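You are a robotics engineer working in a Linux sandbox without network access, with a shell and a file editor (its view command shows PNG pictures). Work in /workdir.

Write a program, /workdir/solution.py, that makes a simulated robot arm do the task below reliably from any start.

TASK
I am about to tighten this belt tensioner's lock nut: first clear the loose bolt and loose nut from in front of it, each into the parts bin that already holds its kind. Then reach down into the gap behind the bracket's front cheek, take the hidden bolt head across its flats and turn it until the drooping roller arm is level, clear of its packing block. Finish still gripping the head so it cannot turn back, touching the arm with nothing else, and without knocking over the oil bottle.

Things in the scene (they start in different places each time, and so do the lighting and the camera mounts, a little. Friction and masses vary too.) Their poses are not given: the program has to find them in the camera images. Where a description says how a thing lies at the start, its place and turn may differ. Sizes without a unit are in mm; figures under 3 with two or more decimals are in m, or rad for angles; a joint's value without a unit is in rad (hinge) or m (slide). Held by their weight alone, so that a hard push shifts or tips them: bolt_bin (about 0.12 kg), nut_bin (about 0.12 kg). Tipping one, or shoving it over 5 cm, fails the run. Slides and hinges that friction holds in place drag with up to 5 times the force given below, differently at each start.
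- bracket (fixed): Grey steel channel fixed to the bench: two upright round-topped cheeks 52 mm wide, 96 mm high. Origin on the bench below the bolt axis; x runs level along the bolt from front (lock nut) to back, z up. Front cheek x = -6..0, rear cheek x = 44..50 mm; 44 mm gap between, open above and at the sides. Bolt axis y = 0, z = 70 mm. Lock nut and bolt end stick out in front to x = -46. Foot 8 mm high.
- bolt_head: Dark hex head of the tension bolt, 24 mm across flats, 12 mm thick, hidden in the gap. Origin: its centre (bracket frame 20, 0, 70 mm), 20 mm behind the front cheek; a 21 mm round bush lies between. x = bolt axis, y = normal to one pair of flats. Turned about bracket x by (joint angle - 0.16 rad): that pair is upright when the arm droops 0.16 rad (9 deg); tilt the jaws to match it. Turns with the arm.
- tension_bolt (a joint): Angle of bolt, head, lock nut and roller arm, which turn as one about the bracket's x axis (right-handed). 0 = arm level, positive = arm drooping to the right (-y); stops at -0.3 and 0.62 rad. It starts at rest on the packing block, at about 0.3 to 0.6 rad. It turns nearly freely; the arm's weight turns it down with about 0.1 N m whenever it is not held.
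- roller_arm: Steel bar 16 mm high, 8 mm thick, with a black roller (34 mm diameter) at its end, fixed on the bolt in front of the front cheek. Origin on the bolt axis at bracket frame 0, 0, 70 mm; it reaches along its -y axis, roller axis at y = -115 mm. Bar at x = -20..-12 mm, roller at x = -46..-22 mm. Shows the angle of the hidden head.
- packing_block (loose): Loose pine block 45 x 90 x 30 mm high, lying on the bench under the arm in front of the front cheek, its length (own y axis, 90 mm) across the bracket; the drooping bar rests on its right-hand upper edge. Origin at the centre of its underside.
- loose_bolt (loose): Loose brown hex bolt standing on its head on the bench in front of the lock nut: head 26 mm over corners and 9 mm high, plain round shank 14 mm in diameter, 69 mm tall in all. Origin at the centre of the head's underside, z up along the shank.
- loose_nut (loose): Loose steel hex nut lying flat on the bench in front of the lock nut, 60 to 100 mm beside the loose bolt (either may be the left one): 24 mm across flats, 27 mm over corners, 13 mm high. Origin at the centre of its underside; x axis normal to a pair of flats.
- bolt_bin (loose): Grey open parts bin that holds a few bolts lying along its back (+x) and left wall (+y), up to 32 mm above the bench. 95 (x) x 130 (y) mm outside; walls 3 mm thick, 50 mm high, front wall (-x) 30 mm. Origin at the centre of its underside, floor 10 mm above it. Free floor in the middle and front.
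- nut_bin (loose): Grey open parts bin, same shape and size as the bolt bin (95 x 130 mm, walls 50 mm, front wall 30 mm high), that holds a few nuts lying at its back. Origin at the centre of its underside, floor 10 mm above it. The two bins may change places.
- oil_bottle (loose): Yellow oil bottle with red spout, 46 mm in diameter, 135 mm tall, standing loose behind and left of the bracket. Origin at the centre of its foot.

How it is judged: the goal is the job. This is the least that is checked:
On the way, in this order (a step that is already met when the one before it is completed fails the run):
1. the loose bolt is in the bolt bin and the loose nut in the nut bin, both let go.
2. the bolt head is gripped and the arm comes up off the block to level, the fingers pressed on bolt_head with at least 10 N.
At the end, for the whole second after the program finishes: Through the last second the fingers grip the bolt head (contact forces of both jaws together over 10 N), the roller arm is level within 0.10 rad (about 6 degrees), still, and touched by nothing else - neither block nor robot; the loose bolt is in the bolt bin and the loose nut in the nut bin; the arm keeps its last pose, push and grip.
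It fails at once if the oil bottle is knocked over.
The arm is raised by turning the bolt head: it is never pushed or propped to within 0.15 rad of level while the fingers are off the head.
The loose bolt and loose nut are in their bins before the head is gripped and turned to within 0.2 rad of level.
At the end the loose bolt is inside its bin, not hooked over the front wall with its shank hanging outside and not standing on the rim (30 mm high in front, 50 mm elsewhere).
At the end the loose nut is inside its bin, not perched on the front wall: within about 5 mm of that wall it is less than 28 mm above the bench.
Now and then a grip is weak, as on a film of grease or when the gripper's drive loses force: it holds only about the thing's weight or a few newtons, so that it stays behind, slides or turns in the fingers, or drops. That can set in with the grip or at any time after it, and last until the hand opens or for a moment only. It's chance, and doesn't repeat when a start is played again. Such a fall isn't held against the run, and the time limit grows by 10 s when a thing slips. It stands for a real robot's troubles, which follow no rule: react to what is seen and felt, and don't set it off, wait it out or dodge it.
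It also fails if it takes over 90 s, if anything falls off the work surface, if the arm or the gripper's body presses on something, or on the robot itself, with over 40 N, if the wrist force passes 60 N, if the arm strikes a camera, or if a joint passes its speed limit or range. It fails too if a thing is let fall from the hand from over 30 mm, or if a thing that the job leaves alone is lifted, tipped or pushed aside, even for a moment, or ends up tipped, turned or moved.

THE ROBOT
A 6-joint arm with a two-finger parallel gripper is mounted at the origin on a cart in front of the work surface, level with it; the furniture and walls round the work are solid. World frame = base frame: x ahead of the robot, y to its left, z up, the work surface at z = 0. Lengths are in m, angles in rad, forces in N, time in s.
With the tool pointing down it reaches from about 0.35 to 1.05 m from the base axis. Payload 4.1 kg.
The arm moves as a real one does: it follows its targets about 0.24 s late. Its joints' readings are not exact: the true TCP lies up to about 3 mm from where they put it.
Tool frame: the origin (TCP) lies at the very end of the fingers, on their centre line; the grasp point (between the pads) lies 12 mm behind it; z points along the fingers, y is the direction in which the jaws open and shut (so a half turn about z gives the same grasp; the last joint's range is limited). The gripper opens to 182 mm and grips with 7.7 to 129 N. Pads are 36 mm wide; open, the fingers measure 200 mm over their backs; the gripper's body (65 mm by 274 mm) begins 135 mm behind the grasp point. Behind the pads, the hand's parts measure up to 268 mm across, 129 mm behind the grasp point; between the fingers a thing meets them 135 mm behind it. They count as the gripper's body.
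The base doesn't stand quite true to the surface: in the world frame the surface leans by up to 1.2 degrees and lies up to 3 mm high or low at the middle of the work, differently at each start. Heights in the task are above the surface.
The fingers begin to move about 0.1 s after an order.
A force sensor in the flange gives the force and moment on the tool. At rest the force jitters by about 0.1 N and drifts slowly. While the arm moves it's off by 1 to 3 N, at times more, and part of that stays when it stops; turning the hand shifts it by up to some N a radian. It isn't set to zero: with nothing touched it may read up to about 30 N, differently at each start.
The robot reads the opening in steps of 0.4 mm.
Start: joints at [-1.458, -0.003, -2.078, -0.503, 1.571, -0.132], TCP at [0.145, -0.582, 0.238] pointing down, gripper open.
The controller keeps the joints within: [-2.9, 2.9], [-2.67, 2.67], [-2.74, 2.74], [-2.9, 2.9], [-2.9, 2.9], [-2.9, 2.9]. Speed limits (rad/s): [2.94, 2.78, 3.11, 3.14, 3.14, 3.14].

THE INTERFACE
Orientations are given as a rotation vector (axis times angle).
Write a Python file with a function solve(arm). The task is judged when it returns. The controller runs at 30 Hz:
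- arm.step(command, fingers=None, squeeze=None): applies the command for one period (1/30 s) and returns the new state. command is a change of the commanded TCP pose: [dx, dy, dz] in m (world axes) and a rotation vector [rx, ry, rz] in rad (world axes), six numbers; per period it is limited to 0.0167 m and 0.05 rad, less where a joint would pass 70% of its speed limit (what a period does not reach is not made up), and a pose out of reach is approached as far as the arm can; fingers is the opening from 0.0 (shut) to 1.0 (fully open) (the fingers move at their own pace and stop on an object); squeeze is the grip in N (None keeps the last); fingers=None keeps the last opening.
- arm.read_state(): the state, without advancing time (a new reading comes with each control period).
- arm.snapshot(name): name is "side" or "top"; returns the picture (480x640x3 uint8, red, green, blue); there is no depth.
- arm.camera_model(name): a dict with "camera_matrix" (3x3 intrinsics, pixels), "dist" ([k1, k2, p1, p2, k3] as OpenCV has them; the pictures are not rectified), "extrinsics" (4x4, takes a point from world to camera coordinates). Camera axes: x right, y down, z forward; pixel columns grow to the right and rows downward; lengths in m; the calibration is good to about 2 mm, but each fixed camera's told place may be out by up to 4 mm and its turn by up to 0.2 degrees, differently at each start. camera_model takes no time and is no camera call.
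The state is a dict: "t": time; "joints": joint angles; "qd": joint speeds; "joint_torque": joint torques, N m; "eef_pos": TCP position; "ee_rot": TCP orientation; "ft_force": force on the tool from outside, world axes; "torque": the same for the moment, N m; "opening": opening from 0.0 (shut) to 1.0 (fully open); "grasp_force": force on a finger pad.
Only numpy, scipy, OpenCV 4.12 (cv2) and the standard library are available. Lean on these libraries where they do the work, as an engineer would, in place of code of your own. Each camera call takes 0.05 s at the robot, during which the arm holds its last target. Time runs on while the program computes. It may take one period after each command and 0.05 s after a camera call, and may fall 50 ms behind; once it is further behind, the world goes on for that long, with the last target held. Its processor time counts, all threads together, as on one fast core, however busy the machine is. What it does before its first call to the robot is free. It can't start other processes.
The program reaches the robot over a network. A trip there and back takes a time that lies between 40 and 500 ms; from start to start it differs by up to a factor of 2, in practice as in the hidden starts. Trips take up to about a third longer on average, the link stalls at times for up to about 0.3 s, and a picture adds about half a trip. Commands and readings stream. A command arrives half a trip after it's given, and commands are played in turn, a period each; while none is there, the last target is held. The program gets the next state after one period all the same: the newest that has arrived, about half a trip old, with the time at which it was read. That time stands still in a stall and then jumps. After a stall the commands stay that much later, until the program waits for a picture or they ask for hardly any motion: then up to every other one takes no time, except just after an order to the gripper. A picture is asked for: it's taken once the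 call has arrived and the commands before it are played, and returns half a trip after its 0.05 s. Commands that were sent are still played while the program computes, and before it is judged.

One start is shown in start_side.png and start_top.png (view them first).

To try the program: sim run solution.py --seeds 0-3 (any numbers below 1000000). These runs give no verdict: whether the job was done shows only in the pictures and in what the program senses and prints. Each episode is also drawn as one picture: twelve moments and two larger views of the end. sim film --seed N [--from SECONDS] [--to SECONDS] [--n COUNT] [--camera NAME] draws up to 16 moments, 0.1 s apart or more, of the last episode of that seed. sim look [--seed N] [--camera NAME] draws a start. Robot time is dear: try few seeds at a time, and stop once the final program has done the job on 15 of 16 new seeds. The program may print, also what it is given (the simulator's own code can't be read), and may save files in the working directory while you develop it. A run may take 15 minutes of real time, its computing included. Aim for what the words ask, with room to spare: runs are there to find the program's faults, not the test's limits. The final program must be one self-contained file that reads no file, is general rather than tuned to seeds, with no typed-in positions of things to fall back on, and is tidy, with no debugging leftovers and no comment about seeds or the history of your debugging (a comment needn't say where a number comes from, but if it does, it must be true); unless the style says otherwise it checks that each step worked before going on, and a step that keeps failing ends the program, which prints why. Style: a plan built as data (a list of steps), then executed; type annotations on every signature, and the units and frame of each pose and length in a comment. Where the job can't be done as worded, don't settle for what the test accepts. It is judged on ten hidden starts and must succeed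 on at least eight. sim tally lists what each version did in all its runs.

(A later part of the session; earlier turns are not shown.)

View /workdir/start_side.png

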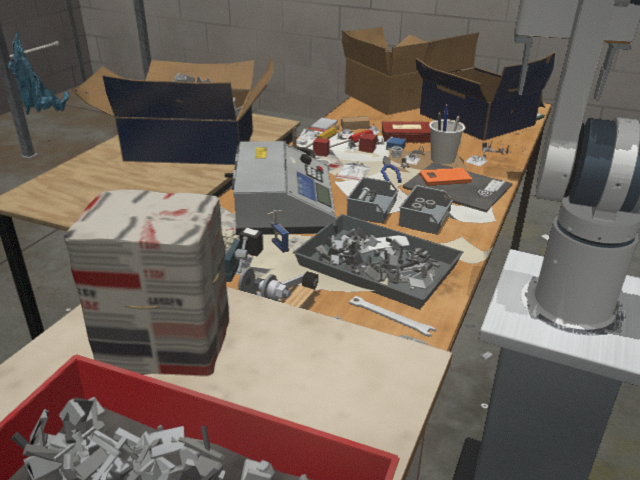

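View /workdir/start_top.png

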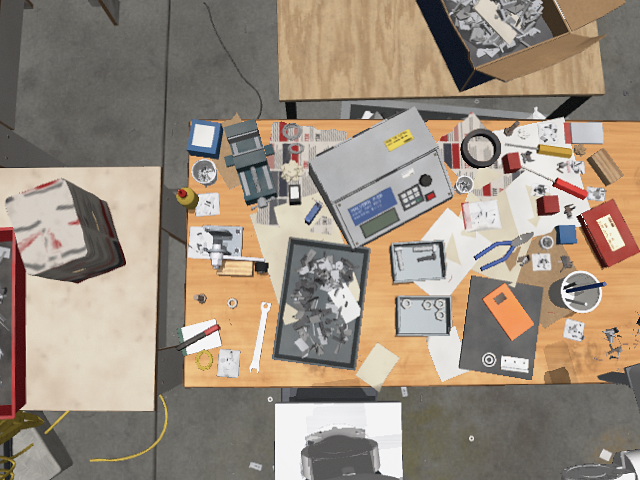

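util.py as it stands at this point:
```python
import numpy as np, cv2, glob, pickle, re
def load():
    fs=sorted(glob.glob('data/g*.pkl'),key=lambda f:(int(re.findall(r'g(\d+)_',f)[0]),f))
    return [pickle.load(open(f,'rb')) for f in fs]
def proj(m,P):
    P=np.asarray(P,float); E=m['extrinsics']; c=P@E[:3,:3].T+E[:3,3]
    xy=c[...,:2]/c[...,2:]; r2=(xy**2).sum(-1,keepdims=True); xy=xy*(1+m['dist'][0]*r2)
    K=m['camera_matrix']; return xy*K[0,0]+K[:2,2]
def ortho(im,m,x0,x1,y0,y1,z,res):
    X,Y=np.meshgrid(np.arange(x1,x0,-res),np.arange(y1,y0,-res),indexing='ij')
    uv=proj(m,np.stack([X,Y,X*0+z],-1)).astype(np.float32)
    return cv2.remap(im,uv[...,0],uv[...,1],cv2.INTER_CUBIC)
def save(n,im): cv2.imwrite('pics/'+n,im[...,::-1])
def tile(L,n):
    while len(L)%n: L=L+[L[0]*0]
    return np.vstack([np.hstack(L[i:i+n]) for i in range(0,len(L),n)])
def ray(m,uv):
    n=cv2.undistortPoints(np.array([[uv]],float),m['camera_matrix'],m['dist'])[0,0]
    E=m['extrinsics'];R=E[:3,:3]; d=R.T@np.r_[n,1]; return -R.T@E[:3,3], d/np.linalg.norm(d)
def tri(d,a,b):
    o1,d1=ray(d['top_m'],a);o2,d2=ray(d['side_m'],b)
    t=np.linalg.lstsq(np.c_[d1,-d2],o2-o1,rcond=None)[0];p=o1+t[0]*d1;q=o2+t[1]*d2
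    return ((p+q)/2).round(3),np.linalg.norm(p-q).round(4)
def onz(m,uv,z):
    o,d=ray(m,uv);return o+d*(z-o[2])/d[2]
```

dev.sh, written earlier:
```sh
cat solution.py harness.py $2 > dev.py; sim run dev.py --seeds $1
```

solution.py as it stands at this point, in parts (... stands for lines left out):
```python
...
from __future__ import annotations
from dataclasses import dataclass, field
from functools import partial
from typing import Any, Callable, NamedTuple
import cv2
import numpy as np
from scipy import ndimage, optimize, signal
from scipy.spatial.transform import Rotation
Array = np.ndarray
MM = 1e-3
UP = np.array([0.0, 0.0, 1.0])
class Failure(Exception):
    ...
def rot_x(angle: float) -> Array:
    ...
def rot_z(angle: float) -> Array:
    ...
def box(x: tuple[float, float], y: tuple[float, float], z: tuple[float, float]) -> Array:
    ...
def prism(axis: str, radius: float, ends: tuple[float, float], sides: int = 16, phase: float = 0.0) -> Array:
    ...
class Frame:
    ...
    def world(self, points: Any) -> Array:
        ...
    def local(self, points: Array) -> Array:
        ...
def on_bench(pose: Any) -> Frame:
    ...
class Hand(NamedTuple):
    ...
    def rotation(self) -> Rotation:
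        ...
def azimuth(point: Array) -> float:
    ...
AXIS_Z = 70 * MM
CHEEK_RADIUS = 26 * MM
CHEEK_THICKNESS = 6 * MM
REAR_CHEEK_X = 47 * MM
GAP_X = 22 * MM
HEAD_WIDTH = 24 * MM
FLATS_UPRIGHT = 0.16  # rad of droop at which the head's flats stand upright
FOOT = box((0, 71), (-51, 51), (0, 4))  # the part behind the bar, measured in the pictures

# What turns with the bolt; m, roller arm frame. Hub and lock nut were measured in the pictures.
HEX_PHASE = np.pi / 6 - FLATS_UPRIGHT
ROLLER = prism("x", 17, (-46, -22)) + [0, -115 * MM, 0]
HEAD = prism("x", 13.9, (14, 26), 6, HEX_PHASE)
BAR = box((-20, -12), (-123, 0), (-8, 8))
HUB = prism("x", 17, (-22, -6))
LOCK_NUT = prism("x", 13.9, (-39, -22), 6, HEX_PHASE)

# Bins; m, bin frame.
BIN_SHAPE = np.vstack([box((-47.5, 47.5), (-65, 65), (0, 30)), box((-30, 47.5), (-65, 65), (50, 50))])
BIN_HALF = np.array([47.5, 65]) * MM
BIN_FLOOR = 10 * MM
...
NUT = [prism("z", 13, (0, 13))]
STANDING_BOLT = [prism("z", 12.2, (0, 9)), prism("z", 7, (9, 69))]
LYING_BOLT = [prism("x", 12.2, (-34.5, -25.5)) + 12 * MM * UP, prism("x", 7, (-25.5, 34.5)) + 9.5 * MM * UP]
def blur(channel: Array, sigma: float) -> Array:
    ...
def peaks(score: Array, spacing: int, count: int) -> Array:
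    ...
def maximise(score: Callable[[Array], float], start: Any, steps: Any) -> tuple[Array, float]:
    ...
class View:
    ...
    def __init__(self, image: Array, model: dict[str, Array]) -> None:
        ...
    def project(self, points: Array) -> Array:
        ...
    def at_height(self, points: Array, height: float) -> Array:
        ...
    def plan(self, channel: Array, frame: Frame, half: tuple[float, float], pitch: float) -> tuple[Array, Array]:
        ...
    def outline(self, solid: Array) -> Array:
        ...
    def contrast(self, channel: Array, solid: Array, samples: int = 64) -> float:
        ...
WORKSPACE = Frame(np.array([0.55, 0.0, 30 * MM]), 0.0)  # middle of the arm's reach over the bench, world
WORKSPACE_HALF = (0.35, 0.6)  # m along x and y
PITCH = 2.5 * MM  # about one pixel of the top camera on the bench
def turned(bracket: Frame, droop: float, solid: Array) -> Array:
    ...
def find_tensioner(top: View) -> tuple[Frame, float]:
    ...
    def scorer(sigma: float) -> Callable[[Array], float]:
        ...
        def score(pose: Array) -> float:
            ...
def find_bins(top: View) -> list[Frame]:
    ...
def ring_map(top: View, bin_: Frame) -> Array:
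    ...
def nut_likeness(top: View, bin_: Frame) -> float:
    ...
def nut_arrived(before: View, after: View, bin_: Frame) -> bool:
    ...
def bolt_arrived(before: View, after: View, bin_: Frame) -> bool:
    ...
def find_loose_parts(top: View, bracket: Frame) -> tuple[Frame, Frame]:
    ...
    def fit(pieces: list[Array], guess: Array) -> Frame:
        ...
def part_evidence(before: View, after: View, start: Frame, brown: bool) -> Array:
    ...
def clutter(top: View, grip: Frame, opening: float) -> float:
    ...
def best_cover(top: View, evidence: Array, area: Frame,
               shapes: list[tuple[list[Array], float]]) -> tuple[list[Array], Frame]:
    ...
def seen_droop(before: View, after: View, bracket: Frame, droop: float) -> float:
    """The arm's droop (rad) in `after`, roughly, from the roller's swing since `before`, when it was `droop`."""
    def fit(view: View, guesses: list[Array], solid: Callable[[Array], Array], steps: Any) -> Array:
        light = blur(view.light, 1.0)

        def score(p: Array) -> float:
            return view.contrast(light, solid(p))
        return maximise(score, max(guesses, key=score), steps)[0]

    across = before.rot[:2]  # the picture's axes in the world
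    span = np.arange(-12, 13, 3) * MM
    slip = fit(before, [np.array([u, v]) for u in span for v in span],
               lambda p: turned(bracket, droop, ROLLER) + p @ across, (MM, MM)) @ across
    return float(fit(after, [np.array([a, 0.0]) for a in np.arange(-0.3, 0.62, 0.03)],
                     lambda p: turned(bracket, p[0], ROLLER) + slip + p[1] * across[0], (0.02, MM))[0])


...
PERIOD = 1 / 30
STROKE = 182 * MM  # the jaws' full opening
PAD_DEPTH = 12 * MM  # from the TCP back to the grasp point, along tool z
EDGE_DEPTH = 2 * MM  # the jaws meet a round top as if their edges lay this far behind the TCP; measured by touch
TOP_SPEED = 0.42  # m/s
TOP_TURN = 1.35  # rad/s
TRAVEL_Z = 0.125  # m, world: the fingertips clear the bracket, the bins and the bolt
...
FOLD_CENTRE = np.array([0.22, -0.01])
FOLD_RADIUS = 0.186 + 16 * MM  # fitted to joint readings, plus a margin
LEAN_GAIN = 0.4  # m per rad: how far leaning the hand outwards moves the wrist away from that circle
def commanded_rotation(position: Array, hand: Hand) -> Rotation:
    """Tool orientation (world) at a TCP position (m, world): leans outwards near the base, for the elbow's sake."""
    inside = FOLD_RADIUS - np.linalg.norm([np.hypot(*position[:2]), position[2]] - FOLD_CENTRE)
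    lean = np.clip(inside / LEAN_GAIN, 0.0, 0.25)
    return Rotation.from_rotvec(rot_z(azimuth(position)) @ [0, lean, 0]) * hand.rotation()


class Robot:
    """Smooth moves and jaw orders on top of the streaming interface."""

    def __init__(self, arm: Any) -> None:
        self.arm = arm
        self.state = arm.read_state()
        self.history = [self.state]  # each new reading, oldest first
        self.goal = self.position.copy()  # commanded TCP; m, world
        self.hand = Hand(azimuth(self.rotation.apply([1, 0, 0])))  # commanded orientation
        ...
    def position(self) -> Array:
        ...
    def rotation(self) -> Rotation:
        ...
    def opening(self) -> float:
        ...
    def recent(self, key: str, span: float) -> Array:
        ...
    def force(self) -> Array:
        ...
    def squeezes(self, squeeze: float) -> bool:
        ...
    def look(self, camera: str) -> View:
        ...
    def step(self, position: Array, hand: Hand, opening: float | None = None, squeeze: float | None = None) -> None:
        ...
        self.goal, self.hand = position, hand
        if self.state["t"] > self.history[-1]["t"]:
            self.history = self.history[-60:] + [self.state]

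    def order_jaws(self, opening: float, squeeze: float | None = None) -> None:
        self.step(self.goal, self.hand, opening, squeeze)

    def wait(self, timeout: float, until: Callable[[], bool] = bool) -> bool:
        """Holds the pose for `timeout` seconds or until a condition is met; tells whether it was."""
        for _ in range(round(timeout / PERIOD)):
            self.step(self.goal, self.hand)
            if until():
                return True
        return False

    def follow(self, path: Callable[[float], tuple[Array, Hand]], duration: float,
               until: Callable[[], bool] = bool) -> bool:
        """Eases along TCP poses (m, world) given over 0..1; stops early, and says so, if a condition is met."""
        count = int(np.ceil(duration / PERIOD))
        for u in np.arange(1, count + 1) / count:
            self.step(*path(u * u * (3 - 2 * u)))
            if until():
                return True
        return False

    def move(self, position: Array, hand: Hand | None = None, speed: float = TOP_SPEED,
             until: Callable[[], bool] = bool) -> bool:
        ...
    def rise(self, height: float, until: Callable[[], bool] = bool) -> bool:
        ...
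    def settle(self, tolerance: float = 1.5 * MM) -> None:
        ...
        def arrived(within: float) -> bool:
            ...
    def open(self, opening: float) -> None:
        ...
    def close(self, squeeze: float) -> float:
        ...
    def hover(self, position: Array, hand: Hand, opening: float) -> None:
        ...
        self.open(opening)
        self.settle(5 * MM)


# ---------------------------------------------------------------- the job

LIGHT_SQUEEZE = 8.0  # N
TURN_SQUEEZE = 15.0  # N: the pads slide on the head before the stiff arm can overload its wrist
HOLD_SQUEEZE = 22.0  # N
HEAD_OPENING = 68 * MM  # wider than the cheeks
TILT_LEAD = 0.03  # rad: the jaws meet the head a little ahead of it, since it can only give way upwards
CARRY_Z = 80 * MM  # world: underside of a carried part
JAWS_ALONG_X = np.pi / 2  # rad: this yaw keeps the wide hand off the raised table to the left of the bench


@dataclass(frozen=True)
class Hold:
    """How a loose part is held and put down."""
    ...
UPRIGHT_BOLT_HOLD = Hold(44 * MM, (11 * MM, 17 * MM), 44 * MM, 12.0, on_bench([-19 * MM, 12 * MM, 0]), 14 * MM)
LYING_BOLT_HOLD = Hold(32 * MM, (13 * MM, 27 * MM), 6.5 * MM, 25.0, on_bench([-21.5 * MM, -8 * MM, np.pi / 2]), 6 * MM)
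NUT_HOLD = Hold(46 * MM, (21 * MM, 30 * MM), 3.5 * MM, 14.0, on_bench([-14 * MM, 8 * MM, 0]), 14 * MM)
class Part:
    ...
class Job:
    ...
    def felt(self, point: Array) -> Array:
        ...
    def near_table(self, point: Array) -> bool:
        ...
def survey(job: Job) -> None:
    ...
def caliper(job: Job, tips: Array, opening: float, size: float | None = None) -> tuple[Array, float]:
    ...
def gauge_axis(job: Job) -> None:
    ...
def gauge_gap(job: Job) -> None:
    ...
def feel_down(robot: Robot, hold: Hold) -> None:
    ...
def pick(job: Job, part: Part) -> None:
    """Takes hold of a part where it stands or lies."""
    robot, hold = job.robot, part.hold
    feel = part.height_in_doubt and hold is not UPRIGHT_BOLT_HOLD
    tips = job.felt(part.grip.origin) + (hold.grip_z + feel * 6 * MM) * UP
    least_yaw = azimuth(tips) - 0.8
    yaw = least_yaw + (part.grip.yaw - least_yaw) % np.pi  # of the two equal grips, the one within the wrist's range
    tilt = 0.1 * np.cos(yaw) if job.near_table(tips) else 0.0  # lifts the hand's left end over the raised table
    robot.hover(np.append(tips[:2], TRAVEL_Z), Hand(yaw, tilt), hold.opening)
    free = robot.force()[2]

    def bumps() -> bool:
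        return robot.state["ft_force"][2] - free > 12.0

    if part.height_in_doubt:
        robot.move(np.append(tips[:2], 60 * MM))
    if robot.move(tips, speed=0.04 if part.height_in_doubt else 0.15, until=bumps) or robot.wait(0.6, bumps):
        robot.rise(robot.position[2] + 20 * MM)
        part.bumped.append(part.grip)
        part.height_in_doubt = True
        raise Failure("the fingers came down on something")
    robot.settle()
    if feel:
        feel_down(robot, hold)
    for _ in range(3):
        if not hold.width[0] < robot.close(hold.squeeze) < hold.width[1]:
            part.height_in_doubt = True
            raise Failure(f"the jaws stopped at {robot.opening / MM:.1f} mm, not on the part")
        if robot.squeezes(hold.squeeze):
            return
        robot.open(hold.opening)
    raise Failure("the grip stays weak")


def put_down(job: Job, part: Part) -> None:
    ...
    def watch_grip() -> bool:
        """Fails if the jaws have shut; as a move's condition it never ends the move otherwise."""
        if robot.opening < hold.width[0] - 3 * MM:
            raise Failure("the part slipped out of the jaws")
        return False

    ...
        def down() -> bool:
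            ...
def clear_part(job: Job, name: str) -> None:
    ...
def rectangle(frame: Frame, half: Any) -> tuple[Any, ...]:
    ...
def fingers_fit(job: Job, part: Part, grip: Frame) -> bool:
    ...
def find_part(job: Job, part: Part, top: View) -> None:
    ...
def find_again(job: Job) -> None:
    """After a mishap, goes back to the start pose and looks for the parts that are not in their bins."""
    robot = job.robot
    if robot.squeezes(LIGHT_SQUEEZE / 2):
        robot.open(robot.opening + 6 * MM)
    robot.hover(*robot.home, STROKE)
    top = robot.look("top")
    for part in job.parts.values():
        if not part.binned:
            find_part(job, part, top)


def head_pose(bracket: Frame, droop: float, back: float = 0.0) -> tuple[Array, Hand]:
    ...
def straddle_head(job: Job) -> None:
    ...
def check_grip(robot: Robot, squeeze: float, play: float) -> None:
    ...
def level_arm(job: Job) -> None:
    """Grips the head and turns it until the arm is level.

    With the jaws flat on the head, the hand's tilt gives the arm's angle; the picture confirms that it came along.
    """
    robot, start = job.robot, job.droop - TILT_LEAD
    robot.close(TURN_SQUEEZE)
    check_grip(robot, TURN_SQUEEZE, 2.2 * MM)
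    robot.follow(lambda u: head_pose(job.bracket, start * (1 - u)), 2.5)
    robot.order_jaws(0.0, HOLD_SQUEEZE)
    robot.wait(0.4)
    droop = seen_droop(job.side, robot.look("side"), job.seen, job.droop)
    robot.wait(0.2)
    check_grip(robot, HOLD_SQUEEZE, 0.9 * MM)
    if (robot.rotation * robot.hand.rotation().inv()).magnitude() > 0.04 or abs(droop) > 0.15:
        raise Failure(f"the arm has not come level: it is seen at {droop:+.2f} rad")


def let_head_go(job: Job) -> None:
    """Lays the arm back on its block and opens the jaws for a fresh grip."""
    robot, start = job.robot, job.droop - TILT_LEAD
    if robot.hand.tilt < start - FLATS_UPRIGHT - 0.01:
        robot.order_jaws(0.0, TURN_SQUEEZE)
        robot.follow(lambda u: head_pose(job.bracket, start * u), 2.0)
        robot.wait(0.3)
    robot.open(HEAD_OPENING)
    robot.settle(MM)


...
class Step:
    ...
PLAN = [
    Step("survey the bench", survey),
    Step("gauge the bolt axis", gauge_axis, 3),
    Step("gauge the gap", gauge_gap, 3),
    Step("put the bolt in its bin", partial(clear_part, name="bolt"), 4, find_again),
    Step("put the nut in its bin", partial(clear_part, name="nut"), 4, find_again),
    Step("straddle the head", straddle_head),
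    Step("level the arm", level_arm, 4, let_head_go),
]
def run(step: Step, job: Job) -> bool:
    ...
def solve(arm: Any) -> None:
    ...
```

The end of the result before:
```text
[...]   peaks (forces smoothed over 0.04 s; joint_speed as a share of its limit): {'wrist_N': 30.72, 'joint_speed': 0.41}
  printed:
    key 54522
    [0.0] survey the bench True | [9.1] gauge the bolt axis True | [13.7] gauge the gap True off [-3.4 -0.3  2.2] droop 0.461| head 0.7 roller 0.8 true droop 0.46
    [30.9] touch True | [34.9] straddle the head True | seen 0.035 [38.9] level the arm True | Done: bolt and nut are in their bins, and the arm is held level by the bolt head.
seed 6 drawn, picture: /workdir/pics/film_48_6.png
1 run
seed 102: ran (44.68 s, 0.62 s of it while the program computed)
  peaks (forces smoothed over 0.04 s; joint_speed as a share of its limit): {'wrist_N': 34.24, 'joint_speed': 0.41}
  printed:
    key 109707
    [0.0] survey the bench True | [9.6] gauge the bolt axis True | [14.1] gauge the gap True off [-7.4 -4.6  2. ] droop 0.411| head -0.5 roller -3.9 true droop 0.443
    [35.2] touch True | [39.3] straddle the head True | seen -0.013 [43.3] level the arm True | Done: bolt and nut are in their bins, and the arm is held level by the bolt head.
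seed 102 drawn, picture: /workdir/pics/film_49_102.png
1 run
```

```bash
cd /workdir; python3 t4.py 109707 54522; cat > only.py <<'E'
def exp(job):
    r=job.robot;b=job.bracket
    def m(n):
        r.wait(.6); v=r.look('side'); r.wait(.1)
        tilt=np.arcsin(-(rot_z(-job.seen.yaw)@r.rotation.apply([0,0,-1]))[1]); print('\n',n,'hand',round(tilt+.16,3),round(r.opening*1e3,1),(r.force()-f0).round(0),end=' '); seen_droop(job.side,v,job.seen,job.droop)
    def turn(a,c,T=1.): r.follow(lambda u:head_pose(b,a+(c-a)*u),T)
    f0=r.force(); s=job.droop-.03
    r.close(15); m('gripped'); turn(s,0,2.5); m('turned')
    r.move(*head_pose(b,0,-.005),speed=.01); m('deeper'); r.move(*head_pose(b,0,0),speed=.01); m('back')
    turn(0,-.08); m('over'); turn(-.08,0); m('return')
    r.order_jaws(0,8); m('8N'); r.order_jaws(0,120); m('120N'); r.wait(1.5); m('120N'); r.order_jaws(0,15); m('15N')
    turn(0,s,2); m('down')
PLAN=PLAN[:3]+[PLAN[5],Step('exp',exp)]
E
sh dev.sh 103 only.py
```

```text
109707 0.411 block [-33.  -24.5   0. ] 0.422 seen -0.013
54522 0.461 block [-33.  -18.2   0. ] 0.457 seen 0.035
seed 103: ran (41.31 s, 0.57 s of it while the program computed)
  peaks (forces smoothed over 0.04 s; joint_speed as a share of its limit): {'wrist_N': 35.63, 'joint_speed': 0.41}
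  printed:
    key 68522
    [0.0] survey the bench True | [9.5] gauge the bolt axis True | [14.3] gauge the gap True off [-5.7 -7.6 -1.4] droop 0.391| [19.6] straddle the head True | 
     gripped hand 0.362 24.0 [ 1.  3. -1.] seen 0.392 
     turned hand 0.003 24.0 [17.  3.  1.] seen 0.094 
     deeper hand 0.001 24.0 [-2. -3. 28.] seen 0.097 
     back hand 0.001 24.0 [28.  8. -7.] seen 0.097 
     over hand -0.078 24.0 [ 19.   2. -16.] seen 0.011 
     return hand -0.023 24.4 [ -6. -21.  16.] seen 0.102 
     8N hand -0.02 26.7 [  5. -16.  -1.] seen 0.119 
     120N hand -0.022 23.3 [ -8. -25.  22.] seen 0.113 
     120N hand -0.022 23.3 [ -8. -25.  22.] seen 0.114 
     15N hand -0.021 24.4 [  2. -24.   8.] seen 0.116 
     down hand 0.343 24.0 [ -2. -17.   9.] seen 0.393 [39.9] exp True | Done: bolt and nut are in their bins, and the arm is held level by the bolt head.
seed 103 drawn, picture: /workdir/pics/film_50_103.png
1 run
```

```bash
cd /workdir; python3 - <<'E'
from util import *
import solution as S
from solution import *
R0=S.ROLLER
for f in sorted(glob.glob('logs/*.pkl')):
    P=pickle.load(open(f,'rb'))['pics'];sd=[p for p in P if p[0]=='side']
    if len(sd)<2: continue
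    S.ROLLER=R0; top=View(*P[0][2:]);b,th=find_tensioner(top);s0=View(*sd[0][2:]);s1=View(*sd[2 if '68522' in f else -1][2:]);o=[]
    for r,e in((17,0),(16,.5),(15.3,1)):
        S.ROLLER=prism('x',r,(-46+e,-22-e))+[0,-.115,0];o.append(round(seen_droop(s0,s1,b,th),3))
    print(f,o)
E
```

```text
logs/109707.pkl [-0.013, 0.0, 0.01]
logs/110773.pkl [0.014, 0.022, 0.023]
logs/40527.pkl [0.019, 0.015, 0.015]
logs/44302.pkl [0.072, 0.075, 0.074]
logs/53366.pkl [0.05, 0.054, 0.055]
logs/54522.pkl [0.035, 0.03, 0.029]
logs/68522.pkl [0.094, 0.079, 0.07]
logs/88810.pkl [0.064, 0.066, 0.067]
logs/89638.pkl [0.038, 0.038, 0.041]
```

```bash
cd /workdir; python3 - <<'E'
s=open('solution.py').read()
def rep(a,b,n=1):
    global s
    assert s.count(a)==n,(a,s.count(a)); s=s.replace(a,b)
rep('''HEAD = prism''','''ROLLER_CORE = prism("x", 15.3, (-45, -23)) + [0, -115 * MM, 0]  # the part that is black from the side
HEAD = prism''')
rep("turned(bracket, droop, ROLLER) + p @","turned(bracket, droop, ROLLER_CORE) + p @");rep("turned(bracket, p[0], ROLLER)","turned(bracket, p[0], ROLLER_CORE)")
rep("Callable[[], bool] = bool","Callable[[], bool] = never",4)
rep('''

class Robot:''','''

def never() -> bool:
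    return False


class Robot:''')
rep("TURN_SQUEEZE = 15.0","TURN_SQUEEZE = 16.0");rep("HOLD_SQUEEZE = 22.0","HOLD_SQUEEZE = 24.0")
rep("CARRY_Z = 80","PAD_GIVE = 0.035  # rad by which the arm's weight turns the head back in the pads; measured\nCARRY_Z = 80")
rep("head_pose(job.bracket, start * (1 - u)), 2.5","head_pose(job.bracket, start - u * (start + PAD_GIVE)), 2.7")
rep("head_pose(job.bracket, start * u), 2.0","head_pose(job.bracket, u * (start + PAD_GIVE) - PAD_GIVE), 2.0")
rep("HOLD_SQUEEZE, 0.9 * MM","HOLD_SQUEEZE, 0.7 * MM");rep("abs(droop) > 0.15","abs(droop) > 0.1")
rep('''it is seen at {droop:+.2f} rad")
''','''it is seen at {droop:+.2f} rad")
    print(f"The camera has the arm {droop:+.3f} rad from level.")
''')
rep('''        robot.rise(robot.position[2] + 20 * MM)
        part.bumped.append(part.grip)
        part.height_in_doubt = True
''','''        if feel or robot.position[2] > tips[2] + 4 * MM:  # otherwise it was only the bench
            part.bumped.append(part.grip)
        part.height_in_doubt = True
        robot.rise(robot.position[2] + 20 * MM)
        robot.settle(5 * MM)
''')
rep('''        if not hold.width[0] < robot.close(hold.squeeze) < hold.width[1]:
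            part.height_in_doubt = True
            raise Failure(f"the jaws stopped at {robot.opening / MM:.1f} mm, not on the part")
        if robot.squeezes(hold.squeeze):
            return
        robot.open(hold.opening)
''','''        width = robot.close(hold.squeeze)
        on_part = hold.width[0] < width < hold.width[1]
        if on_part and robot.squeezes(hold.squeeze):
            return
        robot.open(hold.opening)
        if not on_part:
            part.height_in_doubt = True
            raise Failure(f"the jaws stopped at {width / MM:.1f} mm, not on the part")
''')
rep("robot.opening < hold.width[0] - 3 * MM","robot.opening < EMPTY_JAWS")
rep("HEAD_OPENING = 68","EMPTY_JAWS = 8 * MM  # no part is thinner than this\nHEAD_OPENING = 68")
rep('''    if robot.squeezes(LIGHT_SQUEEZE / 2):
        robot.open(robot.opening + 6 * MM)
''','''    if robot.opening > EMPTY_JAWS and robot.squeezes(LIGHT_SQUEEZE):
        raise Failure("a part is still in the jaws and cannot be put down")
''')
open('solution.py','w').write(s)
E
awk 'length>120{print FILENAME": "FNR}' solution.py; cat solution.py | sed -n '1,135p'
```

```bash
cd /workdir; sed -n '335,900p' solution.py
```

```text
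solution.py: 336
solution.py: 695
"""Clear the loose bolt and nut into their bins, then hold the tensioner's arm level by its bolt head.

Lengths are in m, angles in rad, forces in N and times in s; `n * MM` is n millimetres.
Frames:
  world    the robot's base: x ahead, y left, z up.
  bracket  on the bench below the bolt axis: x along the bolt to the back, z up.
  bin      centre of a bin's underside: x to its back wall, z up.
  tool     at the fingertips (TCP): z along the fingers, y the way the jaws move.

The cameras place things to within several mm, too coarse for the gap, and the arm is too stiff
to feel its way over a slow link. So the jaws, whose force is limited, serve as calipers on the
bracket's rear cheek.
"""
from __future__ import annotations

from dataclasses import dataclass, field
from functools import partial
from typing import Any, Callable, NamedTuple

import cv2
import numpy as np
from scipy import ndimage, optimize, signal
from scipy.spatial.transform import Rotation

Array = np.ndarray
MM = 1e-3
UP = np.array([0.0, 0.0, 1.0])


class Failure(Exception):
    """A step did not work; the message says why."""


# ---------------------------------------------------------------- geometry

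def rot_x(angle: float) -> Array:
    c, s = np.cos(angle), np.sin(angle)
    return np.array([[1, 0, 0], [0, c, -s], [0, s, c]])


def rot_z(angle: float) -> Array:
    c, s = np.cos(angle), np.sin(angle)
    return np.array([[c, -s, 0], [s, c, 0], [0, 0, 1]])


def box(x: tuple[float, float], y: tuple[float, float], z: tuple[float, float]) -> Array:
    """Corners (m) of a box whose extents are given in mm."""
    return MM * np.array([[a, b, c] for a in x for b in y for c in z], float)


def prism(axis: str, radius: float, ends: tuple[float, float], sides: int = 16, phase: float = 0.0) -> Array:
    """Corners (m) of a regular prism along "x" or "z"; its corner radius and ends are given in mm."""
    angles = phase + np.arange(sides) * 2 * np.pi / sides
    corners = MM * np.array([[radius * np.cos(a), radius * np.sin(a), e] for a in angles for e in ends])
    return corners if axis == "z" else corners[:, [2, 0, 1]]


@dataclass(frozen=True)
class Frame:
    """An upright frame."""
    origin: Array  # m, world
    yaw: float  # rad about world z

    def world(self, points: Any) -> Array:
        """Points (m) of this frame in the world."""
        return np.asarray(points) @ rot_z(self.yaw).T + self.origin

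    def local(self, points: Array) -> Array:
        """World points (m) in this frame."""
        return (points - self.origin) @ rot_z(self.yaw)


def on_bench(pose: Any) -> Frame:
    """The frame at world x, y (m) and yaw (rad) on the nominal bench."""
    return Frame(np.array([pose[0], pose[1], 0.0]), float(pose[2]))


class Hand(NamedTuple):
    """The tool pointing down with its jaws along y of a frame at `yaw`, then tilted about that frame's x."""
    yaw: float  # rad about world z; not wrapped, so that the wrist turns the right way round
    tilt: float = 0.0  # rad

    def rotation(self) -> Rotation:
        """Tool orientation, world."""
        return Rotation.from_matrix(rot_z(self.yaw) @ rot_x(self.tilt + np.pi))


def azimuth(point: Array) -> float:
    """Bearing (rad) of a world point (m) from the robot's base."""
    return float(np.arctan2(point[1], point[0]))


# Tensioner; m, bracket frame.
AXIS_Z = 70 * MM
CHEEK_RADIUS = 26 * MM
CHEEK_THICKNESS = 6 * MM
REAR_CHEEK_X = 47 * MM
GAP_X = 22 * MM
HEAD_WIDTH = 24 * MM
FLATS_UPRIGHT = 0.16  # rad of droop at which the head's flats stand upright
FOOT = box((0, 71), (-51, 51), (0, 4))  # the part behind the bar, measured in the pictures

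# What turns with the bolt; m, roller arm frame. Hub and lock nut were measured in the pictures.
HEX_PHASE = np.pi / 6 - FLATS_UPRIGHT
ROLLER = prism("x", 17, (-46, -22)) + [0, -115 * MM, 0]
ROLLER_CORE = prism("x", 15.3, (-45, -23)) + [0, -115 * MM, 0]  # the part that is black from the side
HEAD = prism("x", 13.9, (14, 26), 6, HEX_PHASE)
BAR = box((-20, -12), (-123, 0), (-8, 8))
HUB = prism("x", 17, (-22, -6))
LOCK_NUT = prism("x", 13.9, (-39, -22), 6, HEX_PHASE)

# Bins; m, bin frame.
BIN_SHAPE = np.vstack([box((-47.5, 47.5), (-65, 65), (0, 30)), box((-30, 47.5), (-65, 65), (50, 50))])
BIN_HALF = np.array([47.5, 65]) * MM
BIN_FLOOR = 10 * MM

# Loose parts as convex pieces; m, from the middle of the underside. The lying bolt has its head towards -x.
NUT = [prism("z", 13, (0, 13))]
STANDING_BOLT = [prism("z", 12.2, (0, 9)), prism("z", 7, (9, 69))]
LYING_BOLT = [prism("x", 12.2, (-34.5, -25.5)) + 12 * MM * UP, prism("x", 7, (-25.5, 34.5)) + 9.5 * MM * UP]


# ---------------------------------------------------------------- vision

def blur(channel: Array, sigma: float) -> Array:
    return cv2.GaussianBlur(channel, (0, 0), sigma)


def peaks(score: Array, spacing: int, count: int) -> Array:
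    """Row and column of the `count` highest local maxima."""
    found = np.argwhere(score == ndimage.maximum_filter(score, spacing))
    return found[np.argsort(-score[tuple(found.T)])[:count]]


def maximise(score: Callable[[Array], float], start: Any, steps: Any) -> tuple[Array, float]:
```

```text
               shapes: list[tuple[list[Array], float]]) -> tuple[list[Array], Frame]:
    """Of some shapes (convex pieces in m, yaw in rad), the one that best covers the evidence about `area`, and where."""
    pitch, reach = 1.5 * MM, 32
    wide, grid = top.plan(evidence, area, (0.25, 0.42), PITCH)
    near = Frame(grid[tuple(peaks(blur(wide, 4), 3, 1)[0])], 0.0)
    close, grid = top.plan(evidence, near, (60 * pitch, 60 * pitch), pitch)
    covers = []
    for pieces, yaw in shapes:
        mask = np.zeros((2 * reach + 1, 2 * reach + 1), np.float32)
        for piece in pieces:
            corners = near.local(top.at_height(on_bench([*near.origin[:2], yaw]).world(piece), near.origin[2]))
            cv2.fillConvexPoly(mask, cv2.convexHull(np.int32((corners[:, 1::-1] / pitch + reach).round())), 1.0)
        cover = blur(cv2.filter2D(close - 0.25, -1, mask), 1.0) * (pitch / MM) ** 2
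        covers.append((cover.max(), pieces, on_bench([*grid[tuple(peaks(cover, 3, 1)[0])][:2], yaw])))
    score, pieces, spot = max(covers, key=lambda c: c[0])
    if score < 30:
        raise Failure("the part is nowhere to be seen")
    return pieces, spot


def seen_droop(before: View, after: View, bracket: Frame, droop: float) -> float:
    """The arm's droop (rad) in `after`, roughly, from the roller's swing since `before`, when it was `droop`."""
    def fit(view: View, guesses: list[Array], solid: Callable[[Array], Array], steps: Any) -> Array:
        light = blur(view.light, 1.0)

        def score(p: Array) -> float:
            return view.contrast(light, solid(p))
        return maximise(score, max(guesses, key=score), steps)[0]

    across = before.rot[:2]  # the picture's axes in the world
    span = np.arange(-12, 13, 3) * MM
    slip = fit(before, [np.array([u, v]) for u in span for v in span],
               lambda p: turned(bracket, droop, ROLLER_CORE) + p @ across, (MM, MM)) @ across
    return float(fit(after, [np.array([a, 0.0]) for a in np.arange(-0.3, 0.62, 0.03)],
                     lambda p: turned(bracket, p[0], ROLLER_CORE) + slip + p[1] * across[0], (0.02, MM))[0])


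# ---------------------------------------------------------------- robot

PERIOD = 1 / 30
STROKE = 182 * MM  # the jaws' full opening
PAD_DEPTH = 12 * MM  # from the TCP back to the grasp point, along tool z
EDGE_DEPTH = 2 * MM  # the jaws meet a round top as if their edges lay this far behind the TCP; measured by touch
TOP_SPEED = 0.42  # m/s
TOP_TURN = 1.35  # rad/s
TRAVEL_Z = 0.125  # m, world: the fingertips clear the bracket, the bins and the bolt

# With the tool upright the elbow folds to its stop on a circle in (distance from the base axis, z); m, world.
FOLD_CENTRE = np.array([0.22, -0.01])
FOLD_RADIUS = 0.186 + 16 * MM  # fitted to joint readings, plus a margin
LEAN_GAIN = 0.4  # m per rad: how far leaning the hand outwards moves the wrist away from that circle


def commanded_rotation(position: Array, hand: Hand) -> Rotation:
    """Tool orientation (world) at a TCP position (m, world): leans outwards near the base, for the elbow's sake."""
    inside = FOLD_RADIUS - np.linalg.norm([np.hypot(*position[:2]), position[2]] - FOLD_CENTRE)
    lean = np.clip(inside / LEAN_GAIN, 0.0, 0.25)
    return Rotation.from_rotvec(rot_z(azimuth(position)) @ [0, lean, 0]) * hand.rotation()


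def never() -> bool:
    return False


class Robot:
    """Smooth moves and jaw orders on top of the streaming interface."""

    def __init__(self, arm: Any) -> None:
        self.arm = arm
        self.state = arm.read_state()
        self.history = [self.state]  # each new reading, oldest first
        self.goal = self.position.copy()  # commanded TCP; m, world
        self.hand = Hand(azimuth(self.rotation.apply([1, 0, 0])))  # commanded orientation
        self.home = self.goal, self.hand  # the start pose, which leaves the cameras a clear view

    @property
    def position(self) -> Array:
        """Measured TCP; m, world."""
        return np.array(self.state["eef_pos"])

    @property
    def rotation(self) -> Rotation:
        """Measured tool orientation, world."""
        return Rotation.from_rotvec(self.state["ee_rot"])

    @property
    def opening(self) -> float:
        """Distance between the pads, m."""
        return self.state["opening"] * STROKE

    def recent(self, key: str, span: float) -> Array:
        """Readings of one quantity over at least the last `span` seconds."""
        older = [k for k, s in enumerate(self.history) if s["t"] <= self.state["t"] - span]
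        return np.array([s[key] for s in self.history[older[-1] if older else 0:]])

    def force(self) -> Array:
        """Smoothed force on the tool, sensor offset included; N, world."""
        return self.recent("ft_force", 0.09).mean(axis=0)

    def squeezes(self, squeeze: float) -> bool:
        """Whether the pads press with about the `squeeze` (N) ordered."""
        return bool(self.recent("grasp_force", 0.03).min() > 0.65 * squeeze)

    def look(self, camera: str) -> View:
        return View(self.arm.snapshot(camera), self.arm.camera_model(camera))

    def step(self, position: Array, hand: Hand, opening: float | None = None, squeeze: float | None = None) -> None:
        """One period towards a TCP pose (m, world), with an optional jaw order (m, N)."""
        turn = commanded_rotation(position, hand) * commanded_rotation(self.goal, self.hand).inv()
        command = np.concatenate([position - self.goal, turn.as_rotvec()])
        self.state = self.arm.step(command, None if opening is None else opening / STROKE, squeeze)
        self.goal, self.hand = position, hand
        if self.state["t"] > self.history[-1]["t"]:
            self.history = self.history[-60:] + [self.state]

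    def order_jaws(self, opening: float, squeeze: float | None = None) -> None:
        self.step(self.goal, self.hand, opening, squeeze)

    def wait(self, timeout: float, until: Callable[[], bool] = never) -> bool:
        """Holds the pose for `timeout` seconds or until a condition is met; tells whether it was."""
        for _ in range(round(timeout / PERIOD)):
            self.step(self.goal, self.hand)
            if until():
                return True
        return False

    def follow(self, path: Callable[[float], tuple[Array, Hand]], duration: float,
               until: Callable[[], bool] = never) -> bool:
        """Eases along TCP poses (m, world) given over 0..1; stops early, and says so, if a condition is met."""
        count = int(np.ceil(duration / PERIOD))
        for u in np.arange(1, count + 1) / count:
            self.step(*path(u * u * (3 - 2 * u)))
            if until():
                return True
        return False

    def move(self, position: Array, hand: Hand | None = None, speed: float = TOP_SPEED,
             until: Callable[[], bool] = never) -> bool:
        """A straight move of the TCP (m, world) at a peak `speed` (m/s); `until` as in `follow`."""
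        start, angles = self.goal, np.array(self.hand)
        turn = np.array(hand or self.hand) - angles
        wrist_turn = abs(turn[0] - azimuth(position) + azimuth(start))
        distance = np.linalg.norm(position - start)
        duration = max(1.5 * distance / speed, 1.5 * max(np.linalg.norm(turn), wrist_turn) / TOP_TURN,
                       1.8 * distance ** 0.5, PERIOD)
        return self.follow(lambda u: (start + u * (position - start), Hand(*(angles + u * turn))), duration, until)

    def rise(self, height: float, until: Callable[[], bool] = never) -> bool:
        """Straight up to world z = `height` (m), unless already above it."""
        return self.move(self.goal + max(height - self.goal[2], 0) * UP, until=until)

    def settle(self, tolerance: float = 1.5 * MM) -> None:
        """Waits until the TCP rests within `tolerance` (m) of its goal."""
        def arrived(within: float) -> bool:
            return (np.linalg.norm(self.position - self.goal) < within
                    and np.ptp(self.recent("eef_pos", 0.09), axis=0).max() < 0.3 * MM)
        if not self.wait(2.5, lambda: arrived(tolerance)) and not self.wait(1.5, lambda: arrived(3.5 * MM)):
            raise Failure("the arm does not reach its pose")

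    def open(self, opening: float) -> None:
        """Sets the jaws to `opening` (m) and waits for it."""
        self.order_jaws(opening)
        if not self.wait(3.0, lambda: abs(self.opening - opening) < 1.5 * MM):
            raise Failure("the jaws are blocked")

    def close(self, squeeze: float) -> float:
        """Shuts the jaws with `squeeze` (N) and returns the opening (m) at which they stop."""
        before = self.opening
        self.order_jaws(0.0, squeeze)
        self.wait(3.0, lambda: self.opening < before - MM and np.ptp(self.recent("opening", 0.19)) * STROKE < 0.5 * MM)
        return self.opening

    def hover(self, position: Array, hand: Hand, opening: float) -> None:
        """Goes over everything to a TCP pose (m, world) and sets the jaws (m) there."""
        self.rise(TRAVEL_Z)
        self.move(position, hand)
        self.open(opening)
        self.settle(5 * MM)


# ---------------------------------------------------------------- the job

LIGHT_SQUEEZE = 8.0  # N
TURN_SQUEEZE = 16.0  # N: the pads slide on the head before the stiff arm can overload its wrist
HOLD_SQUEEZE = 24.0  # N
EMPTY_JAWS = 8 * MM  # no part is thinner than this
HEAD_OPENING = 68 * MM  # wider than the cheeks
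TILT_LEAD = 0.03  # rad: the jaws meet the head a little ahead of it, since it can only give way upwards
PAD_GIVE = 0.035  # rad by which the arm's weight turns the head back in the pads; measured
CARRY_Z = 80 * MM  # world: underside of a carried part
JAWS_ALONG_X = np.pi / 2  # rad: this yaw keeps the wide hand off the raised table to the left of the bench


@dataclass(frozen=True)
class Hold:
    """How a loose part is held and put down."""
    opening: float  # m, on the way down to the part
    width: tuple[float, float]  # m, range of the opening on the part
    grip_z: float  # m, fingertips above its underside
    squeeze: float  # N
    place: Frame  # in the bin frame: the free floor, and the hand's yaw over it
    release: float  # m by which the jaws open there


UPRIGHT_BOLT_HOLD = Hold(44 * MM, (11 * MM, 17 * MM), 44 * MM, 12.0, on_bench([-19 * MM, 12 * MM, 0]), 14 * MM)
LYING_BOLT_HOLD = Hold(32 * MM, (13 * MM, 27 * MM), 6.5 * MM, 25.0, on_bench([-21.5 * MM, -8 * MM, np.pi / 2]), 6 * MM)
NUT_HOLD = Hold(46 * MM, (21 * MM, 30 * MM), 3.5 * MM, 14.0, on_bench([-14 * MM, 8 * MM, 0]), 14 * MM)


@dataclass
class Part:
    """A loose part. Its frames are in the world as the top camera has it."""
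    start: Frame
    grip: Frame  # on the bench under the place to grip it now; the jaws are to close along y
    bin: Frame
    hold: Hold
    arrived: Callable[[View, View, Frame], bool]
    off_centre: float = 0.0  # m along the grip's x, from the part's middle to the grip
    bumped: list[Frame] = field(default_factory=list)  # grips at which the fingers came down on something
    height_in_doubt: bool = False  # it has fallen elsewhere, or the jaws have missed it
    binned: bool = False


@dataclass
class Job:
    """What is known about the scene."""
    robot: Robot
    top: View = field(init=False)  # the pictures at the start
    side: View = field(init=False)
    seen: Frame = field(init=False)  # the bracket in the world as the top camera has it
    bracket: Frame = field(init=False)  # the bracket in the world as the arm's readings have it
    droop: float = field(init=False)  # rad, the arm on its block
    parts: dict[str, Part] = field(default_factory=dict)
    bin_floor_z: float | None = None  # m, world; known once a bin's floor has been felt

    def felt(self, point: Array) -> Array:
        """A world point (m) from the top camera's terms into the arm's."""
        return point + self.bracket.origin - self.seen.origin

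    def near_table(self, point: Array) -> bool:
        """Whether a world point (m) is at the tensioner's end of the bench, beside the raised table."""
        return bool(point[1] > self.seen.origin[1] - 70 * MM)


def survey(job: Job) -> None:
    """Finds everything in the pictures while the arm is out of the way."""
    job.top, job.side = job.robot.look("top"), job.robot.look("side")
    job.seen, job.droop = find_tensioner(job.top)
    job.bracket = job.seen
    bolt_bin, nut_bin = sorted(find_bins(job.top), key=lambda b: nut_likeness(job.top, b))
    bolt, nut = find_loose_parts(job.top, job.seen)
    job.parts = {"bolt": Part(bolt, Frame(bolt.origin, JAWS_ALONG_X), bolt_bin, UPRIGHT_BOLT_HOLD, bolt_arrived),
                 "nut": Part(nut, Frame(nut.origin, JAWS_ALONG_X), nut_bin, NUT_HOLD, nut_arrived)}


def caliper(job: Job, tips: Array, opening: float, size: float | None = None) -> tuple[Array, float]:
    """Shuts the jaws lightly from `opening` (m) at `tips` (m, bracket frame) until one of them meets the cheek.

    Returns where that fingertip's inner edge touches (m, bracket frame) and the opening there (m).
    The reading is checked against the cheek's `size` (m), if that is known.
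    """
    robot = job.robot
    robot.move(job.bracket.world(tips), speed=0.12)
    robot.settle(2.5 * MM)
    before = robot.force()
    width = robot.close(LIGHT_SQUEEZE)
    jaw_axis = robot.rotation.apply([0, 1, 0])
    push = (robot.force() - before) @ jaw_axis
    touch = job.bracket.local(robot.position + np.sign(push) * width / 2 * jaw_axis + EDGE_DEPTH * UP)
    robot.order_jaws(opening)
    robot.wait(0.25)
    if size is not None and not size - 2 * MM < width < opening - 2 * MM:
        raise Failure(f"the jaws stopped at {width / MM:.1f} mm, not on the rear cheek")
    if size is not None and width > size + MM and abs(push) < 2.0:
        raise Failure("the touch was too weak to tell which jaw met the cheek")
    return touch, width


def gauge_axis(job: Job) -> None:
    """Finds the bolt axis in y and z from the rear cheek's straight sides and a chord of its round top."""
    opening, x = 78 * MM, REAR_CHEEK_X - 4 * MM
    job.robot.order_jaws(opening)
    job.robot.hover(job.bracket.world([x, 0, TRAVEL_Z]), Hand(job.bracket.yaw), opening)
    touch, _ = caliper(job, np.array([x, 0, AXIS_Z - 10 * MM]), opening, 2 * CHEEK_RADIUS)
    y, height = touch[1] - np.sign(touch[1]) * CHEEK_RADIUS, AXIS_Z + 16 * MM
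    for _ in range(4):
        touch, width = caliper(job, np.array([x, y, height]), opening)
        above_axis = np.sqrt(max(CHEEK_RADIUS ** 2 - (touch[1] - y) ** 2, 0))
        if width < 20 * MM:
            height -= 8 * MM
        elif above_axis < 12 * MM:
            height += 8 * MM
        else:
            job.bracket = Frame(job.bracket.world([0, y, touch[2] - above_axis - AXIS_Z]), job.bracket.yaw)
            return
    raise Failure("the top of the rear cheek is not where it was seen")


def gauge_gap(job: Job) -> None:
    """Finds the gap along the bolt by pinching the top of the rear cheek."""
    opening, bracket = 40 * MM, job.bracket
    job.robot.hover(bracket.world([REAR_CHEEK_X, 0, TRAVEL_Z]), Hand(bracket.yaw + JAWS_ALONG_X), opening)
    touch, _ = caliper(job, np.array([REAR_CHEEK_X, 0, AXIS_Z + 19 * MM]), opening, CHEEK_THICKNESS)
    offset = touch[0] - REAR_CHEEK_X
    job.bracket = Frame(bracket.world([offset - np.sign(offset) * CHEEK_THICKNESS / 2, 0, 0]), bracket.yaw)


def feel_down(robot: Robot, hold: Hold) -> None:
    """Steps down until the jaws catch a part's top, then far enough for a grip; leaves the jaws open."""
    for _ in range(6):
        caught = robot.close(LIGHT_SQUEEZE) > hold.width[0]
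        robot.open(hold.opening)
        robot.move(robot.goal - (3.5 if caught else 3.0) * MM * UP)
        robot.settle()
        if caught:
            return
    raise Failure("there is nothing between the jaws")


def pick(job: Job, part: Part) -> None:
    """Takes hold of a part where it stands or lies."""
    robot, hold = job.robot, part.hold
    feel = part.height_in_doubt and hold is not UPRIGHT_BOLT_HOLD
    tips = job.felt(part.grip.origin) + (hold.grip_z + feel * 6 * MM) * UP
    least_yaw = azimuth(tips) - 0.8
    yaw = least_yaw + (part.grip.yaw - least_yaw) % np.pi  # of the two equal grips, the one within the wrist's range
    tilt = 0.1 * np.cos(yaw) if job.near_table(tips) else 0.0  # lifts the hand's left end over the raised table
    robot.hover(np.append(tips[:2], TRAVEL_Z), Hand(yaw, tilt), hold.opening)
    free = robot.force()[2]

    def bumps() -> bool:
        return robot.state["ft_force"][2] - free > 12.0

    if part.height_in_doubt:
        robot.move(np.append(tips[:2], 60 * MM))
    if robot.move(tips, speed=0.04 if part.height_in_doubt else 0.15, until=bumps) or robot.wait(0.6, bumps):
        if feel or robot.position[2] > tips[2] + 4 * MM:  # otherwise it was only the bench
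            part.bumped.append(part.grip)
        part.height_in_doubt = True
        robot.rise(robot.position[2] + 20 * MM)
        robot.settle(5 * MM)
        raise Failure("the fingers came down on something")
    robot.settle()
    if feel:
        feel_down(robot, hold)
    for _ in range(3):
        width = robot.close(hold.squeeze)
        on_part = hold.width[0] < width < hold.width[1]
        if on_part and robot.squeezes(hold.squeeze):
            return
        robot.open(hold.opening)
        if not on_part:
            part.height_in_doubt = True
            raise Failure(f"the jaws stopped at {width / MM:.1f} mm, not on the part")
    raise Failure("the grip stays weak")


def put_down(job: Job, part: Part) -> None:
    """Carries the part in the jaws to its bin and lets it go on the free floor."""
    robot, hold = job.robot, part.hold
    held_at = hold.grip_z if part.height_in_doubt else robot.position[2] - job.bracket.origin[2]  # m above its underside
    place = hold.place.world([part.off_centre * np.cos(robot.hand.yaw - part.grip.yaw), 0, 0])
    floor = np.append(job.felt(part.bin.world(place))[:2], BIN_FLOOR + held_at)  # TCP; m, world

    def watch_grip() -> bool:
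        """Fails if the jaws have shut; as a move's condition it never ends the move otherwise."""
        if robot.opening < EMPTY_JAWS:
            raise Failure("the part slipped out of the jaws")
        return False

    robot.rise(CARRY_Z + held_at, watch_grip)
    robot.move(np.append(floor[:2], CARRY_Z + held_at), Hand(part.bin.yaw + hold.place.yaw), until=watch_grip)
    robot.settle(5 * MM)
    if hold is UPRIGHT_BOLT_HOLD:  # its shank slides up between the pads, so it can be set down by feel
        robot.move(floor + 14 * MM * UP, speed=0.15, until=watch_grip)
        robot.settle(3 * MM)
        hanging = robot.force()[2]

        def down() -> bool:
            return watch_grip() or robot.state["ft_force"][2] - hanging > 5.0

        if robot.move(floor - 12 * MM * UP, speed=0.025, until=down) or robot.wait(1.0, down):
            job.bin_floor_z = min(robot.position[2] - held_at, BIN_FLOOR + 10 * MM)
    else:
        gap = 13 * MM if job.bin_floor_z is None else job.bin_floor_z - BIN_FLOOR + 5 * MM
        robot.move(floor + gap * UP, speed=0.12, until=watch_grip)
        robot.settle(2 * MM)
    watch_grip()
    robot.open(robot.opening + hold.release)


def clear_part(job: Job, name: str) -> None:
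    """Moves a loose part into its bin and looks that it is there."""
    robot, part = job.robot, job.parts[name]
    if part.binned:
        return
    pick(job, part)
    put_down(job, part)
    robot.rise(TRAVEL_Z)
    aside = job.bracket.world([-90 * MM, -30 * MM, TRAVEL_Z])
    robot.move(aside, Hand(JAWS_ALONG_X if name == "bolt" else job.bracket.yaw))
    part.binned = part.arrived(job.top, robot.look("top"), part.bin)
    if not part.binned:
        raise Failure(f"the {name} is not seen in its bin")


def rectangle(frame: Frame, half: Any) -> tuple[Any, ...]:
    """OpenCV's rotated rectangle (mm, degrees, world) about a frame, with half sides in m."""
    return tuple(frame.origin[:2] / MM), tuple(2 * np.array(half) / MM), np.degrees(frame.yaw)


def fingers_fit(job: Job, part: Part, grip: Frame) -> bool:
    """Whether the open fingers at a grip stay off the bins, the tensioner with its block, and earlier bumps."""
    tensioner = rectangle(Frame(job.seen.world([7 * MM, -40 * MM, 0]), job.seen.yaw), (64 * MM, 92 * MM))
    things = [tensioner] + [rectangle(other.bin, BIN_HALF) for other in job.parts.values()]
    fingers = rectangle(grip, (19 * MM, part.hold.opening / 2 + 10 * MM))
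    return (all(cv2.rotatedRectangleIntersection(fingers, thing)[0] == cv2.INTERSECT_NONE for thing in things)
            and not any(np.linalg.norm(grip.origin - bump.origin) < 12 * MM and abs(np.sin(grip.yaw - bump.yaw)) < 0.3
                        for bump in part.bumped))


def find_part(job: Job, part: Part, top: View) -> None:
    """Finds a part by what has changed in the picture and, unless it is in its bin, chooses a free grip on it."""
    bolt = job.parts["bolt"]
    evidence = part_evidence(job.top, top, part.start, brown=part is bolt)
    area = Frame((part.start.origin + part.bin.origin) / 2 + 10 * MM * UP, 0.0)
    if part is bolt:
        lying = [(LYING_BOLT, yaw) for yaw in np.arange(48) * np.pi / 24]
        pieces, spot = best_cover(top, evidence, area, [(STANDING_BOLT, 0.0)] + lying)
        part.hold = LYING_BOLT_HOLD if pieces is LYING_BOLT else UPRIGHT_BOLT_HOLD
    else:
        cv2.fillConvexPoly(evidence, np.int32(top.outline(bolt.bin.world(BIN_SHAPE))), 0.0)  # the bolt's shadow
        pieces, spot = best_cover(top, evidence, area, [(NUT, 0.0)])
    part.binned = bool((abs(part.bin.local(spot.world(np.vstack(pieces)))[:, :2]) < BIN_HALF + 4 * MM).all())
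    if part.binned:
        return
    if pieces is LYING_BOLT or np.linalg.norm(spot.origin - part.start.origin) > 30 * MM:
        part.height_in_doubt = True
    if pieces is LYING_BOLT:
        grips = [(x, Frame(spot.world([x, 0, 0]), spot.yaw)) for x in MM * np.array([2, -16, 12, -24])]
    else:
        turns = [0.0] if job.near_table(spot.origin) else np.pi * np.array([0, 0.5, 0.25, 0.75])
        grips = [(0.0, Frame(spot.origin, JAWS_ALONG_X + turn)) for turn in turns]
    costs = [clutter(top, grip, part.hold.opening) + 0.03 * rank if fingers_fit(job, part, grip) else np.inf
             for rank, (_, grip) in enumerate(grips)]
    if np.isinf(min(costs)):
        raise Failure("a part has fallen where the fingers cannot get at it")
    part.off_centre, part.grip = grips[int(np.argmin(costs))]


def find_again(job: Job) -> None:
    """After a mishap, goes back to the start pose and looks for the parts that are not in their bins."""
    robot = job.robot
    if robot.opening > EMPTY_JAWS and robot.squeezes(LIGHT_SQUEEZE):
        raise Failure("a part is still in the jaws and cannot be put down")
    robot.hover(*robot.home, STROKE)
    top = robot.look("top")
    for part in job.parts.values():
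        if not part.binned:
            find_part(job, part, top)


def head_pose(bracket: Frame, droop: float, back: float = 0.0) -> tuple[Array, Hand]:
    """TCP pose (m, world) for the head's flats at `droop` (rad), drawn `back` (m) along the fingers."""
    hand = Hand(bracket.yaw, droop - FLATS_UPRIGHT)
    return bracket.world([GAP_X, 0, AXIS_Z]) + hand.rotation().apply([0, 0, PAD_DEPTH - back]), hand


def straddle_head(job: Job) -> None:
    """Comes down on both sides of the head, outside the cheeks, so that only the jaws move into the gap."""
    robot, droop = job.robot, job.droop - TILT_LEAD
    robot.hover(*head_pose(job.bracket, droop, 64 * MM), HEAD_OPENING)
    robot.move(*head_pose(job.bracket, droop), speed=0.08)
    robot.settle(MM)


def check_grip(robot: Robot, squeeze: float, play: float) -> None:
    """Fails unless the jaws press on the head with `squeeze` (N), within `play` (m) of lying on its flats."""
    if abs(robot.opening - HEAD_WIDTH) > play:
        raise Failure(f"the jaws are {robot.opening / MM:.1f} mm apart, not flat on the head")
    if not robot.squeezes(squeeze):
        raise Failure("the grip on the head is weak")


def level_arm(job: Job) -> None:
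    """Grips the head and turns it until the arm is level.

    With the jaws flat on the head, the hand's tilt gives the arm's angle; the picture confirms that it came along.
    """
    robot, start = job.robot, job.droop - TILT_LEAD
    robot.close(TURN_SQUEEZE)
    check_grip(robot, TURN_SQUEEZE, 2.2 * MM)
    robot.follow(lambda u: head_pose(job.bracket, start - u * (start + PAD_GIVE)), 2.7)
    robot.order_jaws(0.0, HOLD_SQUEEZE)
    robot.wait(0.4)
    droop = seen_droop(job.side, robot.look("side"), job.seen, job.droop)
    robot.wait(0.2)
    check_grip(robot, HOLD_SQUEEZE, 0.7 * MM)
    if (robot.rotation * robot.hand.rotation().inv()).magnitude() > 0.04 or abs(droop) > 0.1:
        raise Failure(f"the arm has not come level: it is seen at {droop:+.2f} rad")
    print(f"The camera has the arm {droop:+.3f} rad from level.")


def let_head_go(job: Job) -> None:
    """Lays the arm back on its block and opens the jaws for a fresh grip."""
    robot, start = job.robot, job.droop - TILT_LEAD
    if robot.hand.tilt < start - FLATS_UPRIGHT - 0.01:
        robot.order_jaws(0.0, TURN_SQUEEZE)
        robot.follow(lambda u: head_pose(job.bracket, u * (start + PAD_GIVE) - PAD_GIVE), 2.0)
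        robot.wait(0.3)
    robot.open(HEAD_OPENING)
    robot.settle(MM)


# ---------------------------------------------------------------- the plan

@dataclass(frozen=True)
class Step:
    name: str
    action: Callable[[Job], None]  # raises Failure unless its own check passes
    tries: int = 2
    recover: Callable[[Job], None] | None = None  # comes before each further try


PLAN = [
    Step("survey the bench", survey),
    Step("gauge the bolt axis", gauge_axis, 3),
    Step("gauge the gap", gauge_gap, 3),
    Step("put the bolt in its bin", partial(clear_part, name="bolt"), 4, find_again),
    Step("put the nut in its bin", partial(clear_part, name="nut"), 4, find_again),
    Step("straddle the head", straddle_head),
    Step("level the arm", level_arm, 4, let_head_go),
]


def run(step: Step, job: Job) -> bool:
    """Tries a step until it works or its tries are used up."""
    for attempt in range(1, step.tries + 1):
        try:
            if attempt > 1 and step.recover:
                step.recover(job)
            step.action(job)
            return True
        except Failure as why:
            print(f"{step.name}, try {attempt} of {step.tries}: {why}")
    return False


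def solve(arm: Any) -> None:
    job = Job(Robot(arm))
    for step in PLAN:
        if not run(step, job):
            print(f"Stopped: could not {step.name}.")
            return
    print("Done: bolt and nut are in their bins, and the arm is held level by the bolt head.")
```

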